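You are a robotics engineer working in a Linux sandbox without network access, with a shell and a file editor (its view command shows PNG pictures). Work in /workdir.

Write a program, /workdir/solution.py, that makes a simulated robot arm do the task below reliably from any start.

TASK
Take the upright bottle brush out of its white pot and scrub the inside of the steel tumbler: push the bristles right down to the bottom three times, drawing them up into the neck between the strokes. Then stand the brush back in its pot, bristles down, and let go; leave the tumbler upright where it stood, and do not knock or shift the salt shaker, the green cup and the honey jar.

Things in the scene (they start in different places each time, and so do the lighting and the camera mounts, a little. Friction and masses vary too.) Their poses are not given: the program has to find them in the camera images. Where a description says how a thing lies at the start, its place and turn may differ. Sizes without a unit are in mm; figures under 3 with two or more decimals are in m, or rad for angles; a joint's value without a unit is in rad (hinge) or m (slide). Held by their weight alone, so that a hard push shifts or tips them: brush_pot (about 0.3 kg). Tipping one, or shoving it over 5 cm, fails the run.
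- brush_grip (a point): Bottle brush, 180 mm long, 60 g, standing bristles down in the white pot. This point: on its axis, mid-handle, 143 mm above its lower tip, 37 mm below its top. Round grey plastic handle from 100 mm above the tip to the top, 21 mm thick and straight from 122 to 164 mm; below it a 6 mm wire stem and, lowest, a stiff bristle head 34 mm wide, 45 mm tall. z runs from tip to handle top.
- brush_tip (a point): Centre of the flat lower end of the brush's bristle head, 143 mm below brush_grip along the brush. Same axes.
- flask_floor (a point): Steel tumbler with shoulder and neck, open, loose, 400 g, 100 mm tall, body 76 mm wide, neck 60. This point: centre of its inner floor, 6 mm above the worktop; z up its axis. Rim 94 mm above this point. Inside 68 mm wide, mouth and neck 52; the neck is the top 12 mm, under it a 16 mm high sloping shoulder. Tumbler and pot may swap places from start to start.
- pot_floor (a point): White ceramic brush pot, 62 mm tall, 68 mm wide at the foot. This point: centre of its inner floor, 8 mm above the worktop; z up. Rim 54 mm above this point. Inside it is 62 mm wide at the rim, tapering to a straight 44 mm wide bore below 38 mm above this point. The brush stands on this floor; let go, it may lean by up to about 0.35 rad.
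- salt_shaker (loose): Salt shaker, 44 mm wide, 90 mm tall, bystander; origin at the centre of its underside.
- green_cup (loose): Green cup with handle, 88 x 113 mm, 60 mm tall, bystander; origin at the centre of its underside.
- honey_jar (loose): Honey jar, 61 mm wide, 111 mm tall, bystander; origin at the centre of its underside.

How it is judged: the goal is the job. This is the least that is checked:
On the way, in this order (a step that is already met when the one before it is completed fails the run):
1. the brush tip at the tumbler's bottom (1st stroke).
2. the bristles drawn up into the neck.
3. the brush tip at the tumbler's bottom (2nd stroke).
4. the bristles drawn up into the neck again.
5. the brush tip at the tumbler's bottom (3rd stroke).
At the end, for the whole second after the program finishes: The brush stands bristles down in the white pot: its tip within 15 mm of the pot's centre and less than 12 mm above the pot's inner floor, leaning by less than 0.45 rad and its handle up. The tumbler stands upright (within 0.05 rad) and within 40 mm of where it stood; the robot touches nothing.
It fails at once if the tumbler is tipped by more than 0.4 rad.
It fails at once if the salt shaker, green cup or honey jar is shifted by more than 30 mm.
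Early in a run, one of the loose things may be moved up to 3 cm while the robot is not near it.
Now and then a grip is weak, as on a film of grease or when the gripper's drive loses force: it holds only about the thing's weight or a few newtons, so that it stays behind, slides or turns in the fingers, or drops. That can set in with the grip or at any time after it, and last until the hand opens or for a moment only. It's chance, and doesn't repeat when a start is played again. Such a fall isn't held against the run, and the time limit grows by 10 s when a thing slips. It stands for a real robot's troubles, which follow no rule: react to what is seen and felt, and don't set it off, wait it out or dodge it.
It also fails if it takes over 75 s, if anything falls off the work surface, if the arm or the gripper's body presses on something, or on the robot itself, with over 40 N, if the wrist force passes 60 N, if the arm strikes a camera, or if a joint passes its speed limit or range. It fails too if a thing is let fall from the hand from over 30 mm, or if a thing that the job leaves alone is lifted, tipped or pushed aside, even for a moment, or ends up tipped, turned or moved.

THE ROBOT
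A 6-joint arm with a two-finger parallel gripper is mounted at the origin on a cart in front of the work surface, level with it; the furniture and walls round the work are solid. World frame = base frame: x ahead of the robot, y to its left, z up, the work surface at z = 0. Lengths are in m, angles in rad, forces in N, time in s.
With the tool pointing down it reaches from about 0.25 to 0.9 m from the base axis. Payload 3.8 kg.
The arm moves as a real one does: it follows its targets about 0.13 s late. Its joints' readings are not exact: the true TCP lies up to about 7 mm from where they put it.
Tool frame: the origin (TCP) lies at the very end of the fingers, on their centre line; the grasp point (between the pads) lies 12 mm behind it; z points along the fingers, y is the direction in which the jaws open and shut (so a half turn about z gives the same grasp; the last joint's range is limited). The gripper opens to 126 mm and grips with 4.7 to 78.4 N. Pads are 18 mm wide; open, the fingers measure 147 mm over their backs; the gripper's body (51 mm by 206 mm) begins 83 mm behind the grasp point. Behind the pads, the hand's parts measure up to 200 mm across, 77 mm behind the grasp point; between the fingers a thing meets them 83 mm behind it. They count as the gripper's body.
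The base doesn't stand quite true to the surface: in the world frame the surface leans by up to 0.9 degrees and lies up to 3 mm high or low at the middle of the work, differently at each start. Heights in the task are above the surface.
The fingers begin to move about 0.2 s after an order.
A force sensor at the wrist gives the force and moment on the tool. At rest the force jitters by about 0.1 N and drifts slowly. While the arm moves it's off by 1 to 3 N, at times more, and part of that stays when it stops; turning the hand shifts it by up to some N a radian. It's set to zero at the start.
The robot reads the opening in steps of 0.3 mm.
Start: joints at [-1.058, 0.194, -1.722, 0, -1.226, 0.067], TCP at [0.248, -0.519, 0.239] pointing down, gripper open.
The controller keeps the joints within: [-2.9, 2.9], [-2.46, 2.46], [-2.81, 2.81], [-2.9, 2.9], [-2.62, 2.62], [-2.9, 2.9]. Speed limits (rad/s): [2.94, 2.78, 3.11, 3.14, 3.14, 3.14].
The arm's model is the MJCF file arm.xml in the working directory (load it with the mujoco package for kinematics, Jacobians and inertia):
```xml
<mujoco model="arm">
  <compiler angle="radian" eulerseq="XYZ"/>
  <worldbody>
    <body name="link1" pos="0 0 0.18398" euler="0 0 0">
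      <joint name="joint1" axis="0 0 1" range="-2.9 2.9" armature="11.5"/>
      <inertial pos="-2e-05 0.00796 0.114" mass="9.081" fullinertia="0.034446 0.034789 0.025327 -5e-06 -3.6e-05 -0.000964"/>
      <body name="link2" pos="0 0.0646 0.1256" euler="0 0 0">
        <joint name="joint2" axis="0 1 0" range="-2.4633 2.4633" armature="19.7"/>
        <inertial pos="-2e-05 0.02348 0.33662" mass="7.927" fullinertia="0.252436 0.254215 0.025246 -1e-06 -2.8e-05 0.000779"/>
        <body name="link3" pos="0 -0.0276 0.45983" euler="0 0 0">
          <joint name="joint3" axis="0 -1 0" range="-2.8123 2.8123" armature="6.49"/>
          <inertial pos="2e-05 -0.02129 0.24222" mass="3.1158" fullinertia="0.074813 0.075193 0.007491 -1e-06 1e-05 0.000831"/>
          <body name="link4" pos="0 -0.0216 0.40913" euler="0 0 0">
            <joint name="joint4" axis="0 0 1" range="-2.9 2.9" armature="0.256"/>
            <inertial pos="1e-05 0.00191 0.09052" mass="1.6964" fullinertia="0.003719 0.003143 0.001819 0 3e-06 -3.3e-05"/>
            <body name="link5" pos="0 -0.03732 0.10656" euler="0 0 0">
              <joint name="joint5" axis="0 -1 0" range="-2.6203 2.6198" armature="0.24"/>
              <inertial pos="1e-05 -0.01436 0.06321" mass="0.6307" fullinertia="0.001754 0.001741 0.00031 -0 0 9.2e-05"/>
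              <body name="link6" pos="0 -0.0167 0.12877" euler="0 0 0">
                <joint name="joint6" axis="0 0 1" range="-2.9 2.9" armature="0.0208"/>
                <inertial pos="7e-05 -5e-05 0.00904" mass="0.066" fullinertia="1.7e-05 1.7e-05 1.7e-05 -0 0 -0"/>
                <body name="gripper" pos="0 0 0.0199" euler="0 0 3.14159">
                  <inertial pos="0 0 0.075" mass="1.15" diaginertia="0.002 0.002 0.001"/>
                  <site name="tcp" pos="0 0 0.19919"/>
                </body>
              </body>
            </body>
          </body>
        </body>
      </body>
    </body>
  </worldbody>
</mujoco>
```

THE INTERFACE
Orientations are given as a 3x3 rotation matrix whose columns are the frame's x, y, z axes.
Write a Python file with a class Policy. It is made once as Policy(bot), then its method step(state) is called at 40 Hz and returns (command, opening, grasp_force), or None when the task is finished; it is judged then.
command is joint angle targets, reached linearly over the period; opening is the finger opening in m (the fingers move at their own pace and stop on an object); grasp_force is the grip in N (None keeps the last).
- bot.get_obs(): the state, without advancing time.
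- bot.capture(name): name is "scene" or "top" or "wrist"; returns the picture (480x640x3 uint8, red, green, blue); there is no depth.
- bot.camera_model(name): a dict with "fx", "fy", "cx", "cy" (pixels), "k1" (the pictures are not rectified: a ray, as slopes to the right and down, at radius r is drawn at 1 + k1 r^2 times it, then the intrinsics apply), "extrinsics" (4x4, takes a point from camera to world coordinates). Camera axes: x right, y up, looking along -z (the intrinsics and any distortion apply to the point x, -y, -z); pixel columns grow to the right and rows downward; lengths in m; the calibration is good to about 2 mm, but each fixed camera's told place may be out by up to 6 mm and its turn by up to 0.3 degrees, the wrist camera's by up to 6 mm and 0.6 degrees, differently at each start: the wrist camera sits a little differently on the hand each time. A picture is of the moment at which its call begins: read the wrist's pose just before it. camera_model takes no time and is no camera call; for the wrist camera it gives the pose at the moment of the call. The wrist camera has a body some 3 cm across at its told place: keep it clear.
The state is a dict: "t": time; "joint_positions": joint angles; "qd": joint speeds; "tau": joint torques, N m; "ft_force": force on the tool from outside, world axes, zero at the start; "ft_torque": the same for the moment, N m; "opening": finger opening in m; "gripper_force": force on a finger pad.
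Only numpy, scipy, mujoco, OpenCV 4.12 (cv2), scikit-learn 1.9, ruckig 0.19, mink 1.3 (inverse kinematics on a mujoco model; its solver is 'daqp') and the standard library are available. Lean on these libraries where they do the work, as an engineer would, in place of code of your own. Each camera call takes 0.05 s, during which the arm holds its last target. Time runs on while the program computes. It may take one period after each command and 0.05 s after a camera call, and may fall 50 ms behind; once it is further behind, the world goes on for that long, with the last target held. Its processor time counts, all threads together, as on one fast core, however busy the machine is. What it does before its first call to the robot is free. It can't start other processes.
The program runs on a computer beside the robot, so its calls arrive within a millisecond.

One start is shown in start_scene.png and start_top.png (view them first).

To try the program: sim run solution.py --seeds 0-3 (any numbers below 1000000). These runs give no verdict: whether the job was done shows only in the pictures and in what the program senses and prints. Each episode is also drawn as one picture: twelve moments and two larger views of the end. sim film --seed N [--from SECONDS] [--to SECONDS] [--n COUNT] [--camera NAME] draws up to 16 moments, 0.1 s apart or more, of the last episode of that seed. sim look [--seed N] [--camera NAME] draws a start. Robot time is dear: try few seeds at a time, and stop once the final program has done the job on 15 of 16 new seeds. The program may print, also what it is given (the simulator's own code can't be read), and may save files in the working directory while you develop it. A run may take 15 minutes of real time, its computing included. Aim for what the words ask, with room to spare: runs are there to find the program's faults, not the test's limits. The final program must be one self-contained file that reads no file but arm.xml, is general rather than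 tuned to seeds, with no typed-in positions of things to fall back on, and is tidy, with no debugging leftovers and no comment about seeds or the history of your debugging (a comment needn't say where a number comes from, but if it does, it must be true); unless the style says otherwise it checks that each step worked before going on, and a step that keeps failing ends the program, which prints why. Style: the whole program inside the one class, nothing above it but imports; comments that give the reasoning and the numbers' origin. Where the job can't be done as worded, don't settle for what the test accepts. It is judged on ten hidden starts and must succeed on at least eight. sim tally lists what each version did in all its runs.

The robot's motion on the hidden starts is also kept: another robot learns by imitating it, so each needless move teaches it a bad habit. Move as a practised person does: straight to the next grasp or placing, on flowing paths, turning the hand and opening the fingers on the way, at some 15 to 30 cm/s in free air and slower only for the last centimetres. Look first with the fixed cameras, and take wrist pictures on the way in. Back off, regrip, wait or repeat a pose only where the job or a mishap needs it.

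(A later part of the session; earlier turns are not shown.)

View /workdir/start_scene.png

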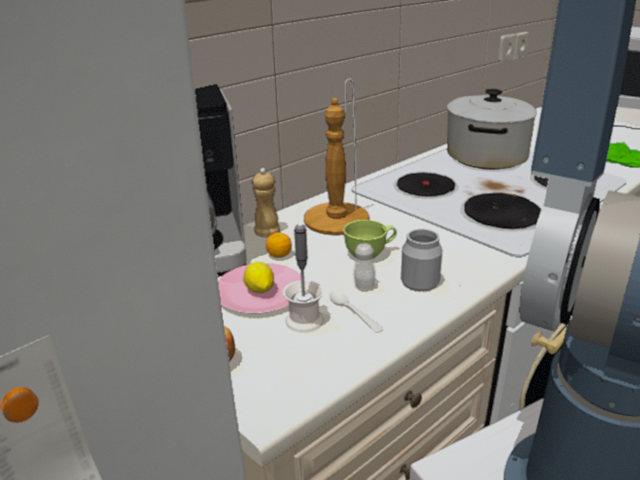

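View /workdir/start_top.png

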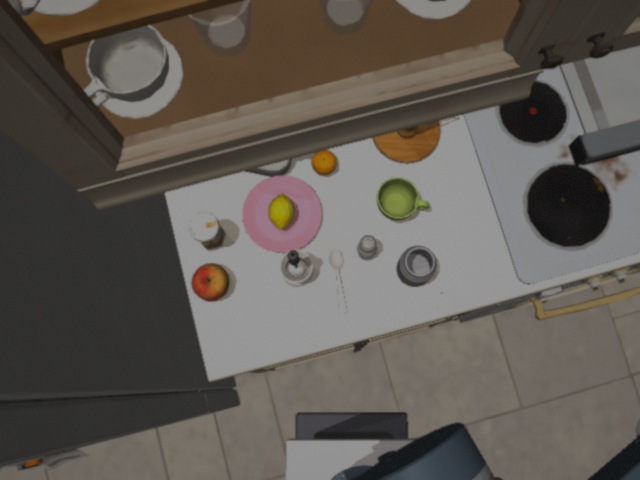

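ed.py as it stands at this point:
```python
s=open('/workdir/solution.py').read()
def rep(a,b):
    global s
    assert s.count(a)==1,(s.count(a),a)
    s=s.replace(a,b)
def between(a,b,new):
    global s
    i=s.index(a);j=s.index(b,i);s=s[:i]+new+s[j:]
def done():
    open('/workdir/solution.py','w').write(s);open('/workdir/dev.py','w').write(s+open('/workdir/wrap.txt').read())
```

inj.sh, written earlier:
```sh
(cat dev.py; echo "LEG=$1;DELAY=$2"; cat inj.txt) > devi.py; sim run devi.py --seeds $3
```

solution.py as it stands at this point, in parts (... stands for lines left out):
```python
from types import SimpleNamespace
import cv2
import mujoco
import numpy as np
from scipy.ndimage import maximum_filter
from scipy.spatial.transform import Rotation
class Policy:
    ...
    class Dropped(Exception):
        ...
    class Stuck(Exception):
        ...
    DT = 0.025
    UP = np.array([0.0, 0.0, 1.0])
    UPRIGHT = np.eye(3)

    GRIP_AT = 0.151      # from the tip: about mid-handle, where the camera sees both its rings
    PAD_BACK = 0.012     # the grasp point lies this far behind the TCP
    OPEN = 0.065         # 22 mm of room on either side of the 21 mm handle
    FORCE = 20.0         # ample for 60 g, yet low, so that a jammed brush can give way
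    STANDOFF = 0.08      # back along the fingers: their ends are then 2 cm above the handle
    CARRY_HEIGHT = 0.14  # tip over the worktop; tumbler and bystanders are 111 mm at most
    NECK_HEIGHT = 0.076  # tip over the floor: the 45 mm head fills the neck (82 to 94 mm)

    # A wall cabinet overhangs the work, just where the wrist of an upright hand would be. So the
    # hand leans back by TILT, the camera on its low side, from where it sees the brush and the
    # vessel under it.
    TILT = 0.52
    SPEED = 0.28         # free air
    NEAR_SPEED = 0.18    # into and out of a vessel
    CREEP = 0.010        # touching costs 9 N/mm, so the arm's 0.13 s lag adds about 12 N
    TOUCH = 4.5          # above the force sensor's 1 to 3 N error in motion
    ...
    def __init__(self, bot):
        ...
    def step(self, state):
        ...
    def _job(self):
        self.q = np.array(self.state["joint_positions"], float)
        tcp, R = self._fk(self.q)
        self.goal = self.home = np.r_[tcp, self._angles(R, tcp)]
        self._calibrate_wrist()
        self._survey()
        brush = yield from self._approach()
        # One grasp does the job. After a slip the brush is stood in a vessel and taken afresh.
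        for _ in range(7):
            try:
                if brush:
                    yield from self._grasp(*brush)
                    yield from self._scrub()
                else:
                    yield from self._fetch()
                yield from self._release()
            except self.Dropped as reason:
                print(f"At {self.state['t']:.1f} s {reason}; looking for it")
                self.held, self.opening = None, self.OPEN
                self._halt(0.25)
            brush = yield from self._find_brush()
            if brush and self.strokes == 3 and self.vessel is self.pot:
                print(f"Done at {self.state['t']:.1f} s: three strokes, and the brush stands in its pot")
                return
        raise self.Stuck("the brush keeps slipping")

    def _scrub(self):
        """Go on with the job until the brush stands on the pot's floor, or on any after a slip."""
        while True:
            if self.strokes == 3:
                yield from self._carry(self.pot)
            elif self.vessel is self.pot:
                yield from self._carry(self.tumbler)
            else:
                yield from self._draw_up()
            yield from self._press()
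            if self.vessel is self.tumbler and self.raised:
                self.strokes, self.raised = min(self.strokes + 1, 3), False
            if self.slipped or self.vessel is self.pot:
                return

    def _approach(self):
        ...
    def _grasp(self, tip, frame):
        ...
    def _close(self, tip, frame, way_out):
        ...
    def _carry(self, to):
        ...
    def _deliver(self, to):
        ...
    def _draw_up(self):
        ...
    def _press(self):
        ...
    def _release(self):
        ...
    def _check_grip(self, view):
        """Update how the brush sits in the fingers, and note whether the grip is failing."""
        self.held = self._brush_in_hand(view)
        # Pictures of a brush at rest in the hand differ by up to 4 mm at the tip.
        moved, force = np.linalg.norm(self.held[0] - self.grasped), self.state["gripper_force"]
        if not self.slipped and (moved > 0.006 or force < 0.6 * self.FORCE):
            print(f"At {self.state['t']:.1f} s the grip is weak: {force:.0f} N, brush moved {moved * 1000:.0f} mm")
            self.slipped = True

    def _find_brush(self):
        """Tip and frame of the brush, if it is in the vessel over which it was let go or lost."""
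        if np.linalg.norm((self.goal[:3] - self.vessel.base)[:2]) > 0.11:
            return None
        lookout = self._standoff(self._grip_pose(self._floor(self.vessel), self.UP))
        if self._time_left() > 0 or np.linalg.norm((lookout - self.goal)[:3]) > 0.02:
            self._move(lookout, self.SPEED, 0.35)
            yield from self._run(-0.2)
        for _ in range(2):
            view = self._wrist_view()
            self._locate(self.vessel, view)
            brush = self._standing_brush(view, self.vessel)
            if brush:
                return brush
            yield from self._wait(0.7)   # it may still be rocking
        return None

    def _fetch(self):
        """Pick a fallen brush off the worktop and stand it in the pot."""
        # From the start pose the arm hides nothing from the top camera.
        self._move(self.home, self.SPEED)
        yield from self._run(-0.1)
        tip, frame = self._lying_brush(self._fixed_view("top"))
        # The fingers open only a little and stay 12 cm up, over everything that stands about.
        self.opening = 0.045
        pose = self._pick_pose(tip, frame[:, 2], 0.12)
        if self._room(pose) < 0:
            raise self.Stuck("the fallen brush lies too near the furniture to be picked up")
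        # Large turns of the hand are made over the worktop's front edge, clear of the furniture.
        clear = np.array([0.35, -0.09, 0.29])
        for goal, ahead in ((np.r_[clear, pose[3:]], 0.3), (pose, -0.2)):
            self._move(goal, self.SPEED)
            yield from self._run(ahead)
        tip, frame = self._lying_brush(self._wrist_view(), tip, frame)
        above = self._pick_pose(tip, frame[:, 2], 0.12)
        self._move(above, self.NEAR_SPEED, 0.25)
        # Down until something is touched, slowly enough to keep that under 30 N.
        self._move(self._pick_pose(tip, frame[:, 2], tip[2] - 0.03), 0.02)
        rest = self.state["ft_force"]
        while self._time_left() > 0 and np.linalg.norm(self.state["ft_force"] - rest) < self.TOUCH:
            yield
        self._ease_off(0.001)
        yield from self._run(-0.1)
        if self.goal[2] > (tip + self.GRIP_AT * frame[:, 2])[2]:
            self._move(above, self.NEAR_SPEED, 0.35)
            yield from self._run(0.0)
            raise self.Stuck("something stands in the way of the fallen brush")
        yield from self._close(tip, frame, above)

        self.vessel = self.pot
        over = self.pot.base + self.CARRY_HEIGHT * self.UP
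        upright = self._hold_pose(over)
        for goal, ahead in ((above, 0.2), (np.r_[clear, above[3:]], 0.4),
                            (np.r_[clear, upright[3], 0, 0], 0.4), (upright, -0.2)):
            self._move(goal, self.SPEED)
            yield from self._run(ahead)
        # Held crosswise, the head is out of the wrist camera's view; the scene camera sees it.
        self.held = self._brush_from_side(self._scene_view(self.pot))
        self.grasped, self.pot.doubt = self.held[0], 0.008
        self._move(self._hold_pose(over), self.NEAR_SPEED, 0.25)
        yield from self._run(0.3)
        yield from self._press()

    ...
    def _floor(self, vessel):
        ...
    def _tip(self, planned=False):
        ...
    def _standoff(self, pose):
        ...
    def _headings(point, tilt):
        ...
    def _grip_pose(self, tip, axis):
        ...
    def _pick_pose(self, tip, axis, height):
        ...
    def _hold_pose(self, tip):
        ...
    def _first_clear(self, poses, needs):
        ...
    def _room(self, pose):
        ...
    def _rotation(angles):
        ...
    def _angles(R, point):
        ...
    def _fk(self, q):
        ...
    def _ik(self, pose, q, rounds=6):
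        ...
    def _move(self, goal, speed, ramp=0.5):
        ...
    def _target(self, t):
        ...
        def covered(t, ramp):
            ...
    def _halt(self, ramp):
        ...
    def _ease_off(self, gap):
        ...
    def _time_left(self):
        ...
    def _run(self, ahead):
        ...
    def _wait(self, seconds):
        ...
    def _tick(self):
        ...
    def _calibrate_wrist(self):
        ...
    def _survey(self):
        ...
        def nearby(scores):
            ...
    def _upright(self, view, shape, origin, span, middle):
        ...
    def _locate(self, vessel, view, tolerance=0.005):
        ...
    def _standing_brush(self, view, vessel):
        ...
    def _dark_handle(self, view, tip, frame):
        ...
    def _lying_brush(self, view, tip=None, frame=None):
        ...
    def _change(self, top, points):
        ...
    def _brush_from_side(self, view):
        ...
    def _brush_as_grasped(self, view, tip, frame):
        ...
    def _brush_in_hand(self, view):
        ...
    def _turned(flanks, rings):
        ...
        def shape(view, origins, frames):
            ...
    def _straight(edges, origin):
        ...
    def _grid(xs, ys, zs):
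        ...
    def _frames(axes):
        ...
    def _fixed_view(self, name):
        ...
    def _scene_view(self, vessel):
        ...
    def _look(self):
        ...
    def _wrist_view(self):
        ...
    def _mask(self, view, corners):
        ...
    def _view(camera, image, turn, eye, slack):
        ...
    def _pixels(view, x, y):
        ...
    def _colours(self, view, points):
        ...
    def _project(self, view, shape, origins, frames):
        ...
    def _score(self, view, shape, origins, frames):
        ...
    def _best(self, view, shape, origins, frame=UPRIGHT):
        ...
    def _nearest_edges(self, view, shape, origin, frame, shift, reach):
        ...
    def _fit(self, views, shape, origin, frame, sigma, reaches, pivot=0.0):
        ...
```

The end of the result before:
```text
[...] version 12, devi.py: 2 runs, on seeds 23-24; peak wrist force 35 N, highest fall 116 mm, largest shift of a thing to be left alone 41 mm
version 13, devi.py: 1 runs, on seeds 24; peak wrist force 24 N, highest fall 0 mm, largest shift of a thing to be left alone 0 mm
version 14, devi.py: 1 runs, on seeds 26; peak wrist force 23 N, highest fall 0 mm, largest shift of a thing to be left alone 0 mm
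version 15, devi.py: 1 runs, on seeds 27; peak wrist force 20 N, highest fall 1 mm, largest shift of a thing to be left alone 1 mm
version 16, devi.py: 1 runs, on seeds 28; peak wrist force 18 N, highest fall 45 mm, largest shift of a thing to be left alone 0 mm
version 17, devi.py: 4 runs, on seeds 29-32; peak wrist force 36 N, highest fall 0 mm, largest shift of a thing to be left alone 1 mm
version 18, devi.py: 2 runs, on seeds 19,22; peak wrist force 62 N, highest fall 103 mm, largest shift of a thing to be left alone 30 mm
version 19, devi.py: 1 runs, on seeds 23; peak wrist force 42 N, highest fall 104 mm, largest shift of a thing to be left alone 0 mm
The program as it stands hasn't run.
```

```bash
cd /workdir && cat > /tmp/e.py <<'EOF'
import sys; sys.path.insert(0,'/workdir')
from ed import *
between('''        # Down until something is touched, slowly''','''        self._ease_off(0.001)''','''        # Down until something is touched. Fingers on the worktop are much stiffer than the brush
        # on a floor, so the last part is slower than the usual creep.
        rest, touched = self.state["ft_force"], False
        for height, speed in ((tip[2], 2 * self.CREEP), (tip[2] - 0.03, 0.6 * self.CREEP)):
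            if not touched:
                self._move(self._pick_pose(tip, frame[:, 2], height), speed, 0.3)
            while not touched and self._time_left() > 0.3:
                yield
                touched = np.linalg.norm(self.state["ft_force"] - rest) > self.TOUCH
''')
rep('''            if brush and self.strokes == 3 and self.vessel is self.pot:
''','''            # Down on the pot's floor it leans by 0.35 rad at most; any more and it has caught.
            if brush and self.strokes == 3 and self.vessel is self.pot and brush[1][2, 2] > np.cos(0.38):
''')
rep('''            if self.strokes == 3:
                yield from self._carry(self.pot)
            elif self.vessel is self.pot:
                yield from self._carry(self.tumbler)
            else:
                yield from self._draw_up()
''','''            wanted = self.pot if self.strokes == 3 else self.tumbler
            if self.vessel is not wanted:
                yield from self._carry(wanted)
            elif wanted is self.tumbler:
                yield from self._draw_up()
''')
rep('''        self.held = self._brush_in_hand(view)
        # Pictures''','''        (tip, frame), self.held = self.held, self._brush_in_hand(view)
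        # A slide may have come before the floor was touched or after, so its height is in doubt again.
        slide = abs((self.held[0] - tip) @ frame[:, 2])
        if slide > 0.002:
            self.vessel.doubt = min(self.vessel.doubt + slide, 0.01)
        # Pictures''')
rep('''        for _ in range(2):
            view = self._wrist_view()
            self._locate(self.vessel, view)''','''        for pause in (0.0, 0.7):   # at first it may still be rocking
            yield from self._wait(pause)
            view = self._wrist_view()
            self._locate(self.vessel, view)''')
rep('''            yield from self._wait(0.7)   # it may still be rocking
''','')
done()
EOF
python3 /tmp/e.py && cat inj.txt && ls -t data | head -3; grep -n "inj.sh" ~/.bash_history 2>/dev/null | tail -3; tail -3 devi.py | head -1; grep -n "^LEG" devi.py
```

```text

_D=Policy
class Policy(_D):
    n=0;t0=None
    def _deliver(s,to):
        s.n+=1
        if s.n==LEG: s.t0=s.state['t']+DELAY
        yield from _D._deliver(s,to)
    def step(s,st):
        r=_D.step(s,st)
        if r is not None and s.t0 and s.t0<st['t']<s.t0+.13: r=(r[0],.03,r[2])
        return r
r1462747389.pkl
r1398654170.pkl
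r1246877732.pkl
        r=_D.step(s,st)
989:LEG=2;DELAY=0.6
```

```bash
cd /workdir && sh inj.sh 2 0.6 22; sim tally | tail -2
```

```text
seed 22: ran (16.65 s, 0.3 s of it while the program computed)
  peaks (forces smoothed over 0.04 s; joint_speed as a share of its limit): {'wrist_N': 20.99, 'joint_speed': 0.61}
  printed:
    /workdir/data/r1658157780.pkl
     6.0 loc tumbler [410.8 182.8   0.4] [5.8 7.8 0.4] m0.89
    At 12.7 s the brush slid out of the fingers; looking for it
     lying m0.27
    Stopped after 3 strokes: the brush is neither in the vessel nor lying in sight on the worktop
    4.0:[ 0.2  0.1 -0. ]0.82 6.0:[-0.3 -0.   0.2]0.82 <tumbler 2.7> 8.1:[ 0.2 -0.  -0.1]0.79 <tumbler 0.0> 9.8:[ 0.2 -0.1 -0. ]0.78 <tumbler -0.0> 11.6:[ 0.1  0.  -0. ]0.82
     min pad force 0.0
seed 22 drawn, picture: /workdir/pics/film_98_22.png
1 run
version 20, devi.py: 1 runs, on seeds 22; peak wrist force 21 N, highest fall 767 mm, largest shift of a thing to be left alone 45 mm
The program as it stands hasn't run.
```

```bash
cd /workdir && sh inj.sh 2 0.6 23; sim tally | tail -2
```

```text
seed 23: ran (45.91 s, 0.26 s of it while the program computed)
  peaks (forces smoothed over 0.04 s; joint_speed as a share of its limit): {'wrist_N': 15.79, 'joint_speed': 0.64}
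  printed:
    /workdir/data/r1749250035.pkl
     6.7 loc tumbler [ 461.3 -147.6    6.5] [1.3 2.4 6.5] m0.75
    At 13.5 s the brush slid out of the fingers; looking for it
     lying m0.74
     16.5 lying [485.8 161.4  11.6] [24.5 96.8 -5.2]
     lying m0.81
     20.4 lying [484.9 163.2  13.7] [20.2 97.8 -5. ]
     side [128.6  -1.4   8.8] [130.7   1.    2.5]
     37.8 loc pot [438.6 210.2   5.7] [0. 0. 0.] m0.56
     37.8 stand (array([ -3.5, -10.8,   6.5]), array([ 6.8, 46.4])) m0.84
     44.6 loc pot [438.6 210.2   5.7] [0. 0. 0.] m0.62
     44.6 stand (array([-1.5, -2.6,  0.4]), array([0., 0.])) m0.73
    Done at 44.6 s: three strokes, and the brush stands in its pot
    4.8:[ 0.6  0.1 -0.3]0.74 6.7:[ 0.3 -0.4 -0.1]0.74 <tumbler 1.9> 8.8:[ 0.1  0.1 -0.1]0.80 <tumbler 0.0> 10.6:[-0.1 -0.   0.2]0.80 <tumbler -0.1> 12.4:[-0.2 -0.   0.1]0.76 <pot 1.9> <pot 3.3>
     min pad force 0.0
seed 23 drawn, picture: /workdir/pics/film_99_23.png
1 run
version 20, devi.py: 2 runs, on seeds 22-23; peak wrist force 21 N, highest fall 767 mm, largest shift of a thing to be left alone 45 mm
The program as it stands hasn't run.
```

View /workdir/pics/film_99_23.png

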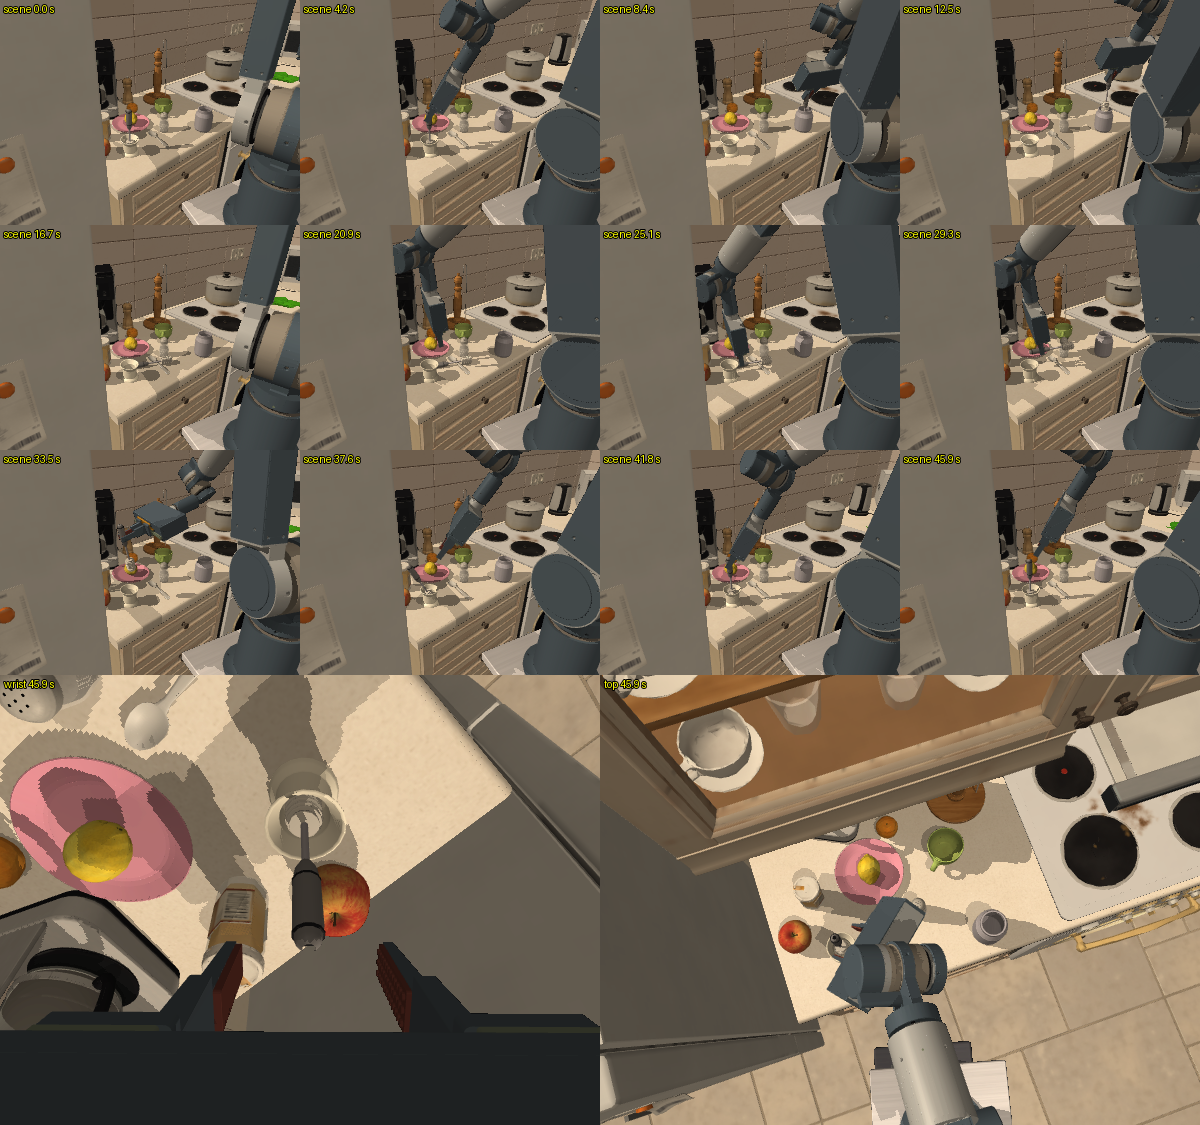

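```bash
cd /workdir && cat > /tmp/e.py <<'EOF'
import sys; sys.path.insert(0,'/workdir')
from ed import *
rep("# Pictures of a brush at rest in the hand differ by up to 4 mm at the tip.","# 6 mm at the tip is beyond the scatter between pictures of a brush at rest in the hand.")
rep("their ends are then 2 cm above the handle","their ends then clear the handle's top by 2 cm")
done()
EOF
python3 /tmp/e.py && sim run solution.py --seeds 100-103; sim tally | tail -1
```

```text
seed 100: ran (17.5 s)
  peaks (forces smoothed over 0.04 s; joint_speed as a share of its limit): {'wrist_N': 20.15, 'joint_speed': 0.37}
  printed:
    Done at 16.1 s: three strokes, and the brush stands in its pot
seed 101: ran (16.82 s)
  peaks (forces smoothed over 0.04 s; joint_speed as a share of its limit): {'wrist_N': 17.5, 'joint_speed': 0.52}
  printed:
    Done at 15.5 s: three strokes, and the brush stands in its pot
seed 102: ran (17.32 s)
  peaks (forces smoothed over 0.04 s; joint_speed as a share of its limit): {'wrist_N': 20.23, 'joint_speed': 0.39}
  printed:
    Done at 16.0 s: three strokes, and the brush stands in its pot
seed 103: ran (16.57 s)
  peaks (forces smoothed over 0.04 s; joint_speed as a share of its limit): {'wrist_N': 18.39, 'joint_speed': 0.6}
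  printed:
    Done at 15.2 s: three strokes, and the brush stands in its pot
seed 100 drawn, picture: /workdir/pics/film_103_100.png
seed 101 drawn, picture: /workdir/pics/film_103_101.png
seed 102 drawn, picture: /workdir/pics/film_103_102.png
seed 103 drawn, picture: /workdir/pics/film_103_103.png
4 run
version 21, solution.py as it stands: 4 runs, on seeds 100-103; peak wrist force 20 N, highest fall 0 mm, largest shift of a thing to be left alone 0 mm
```

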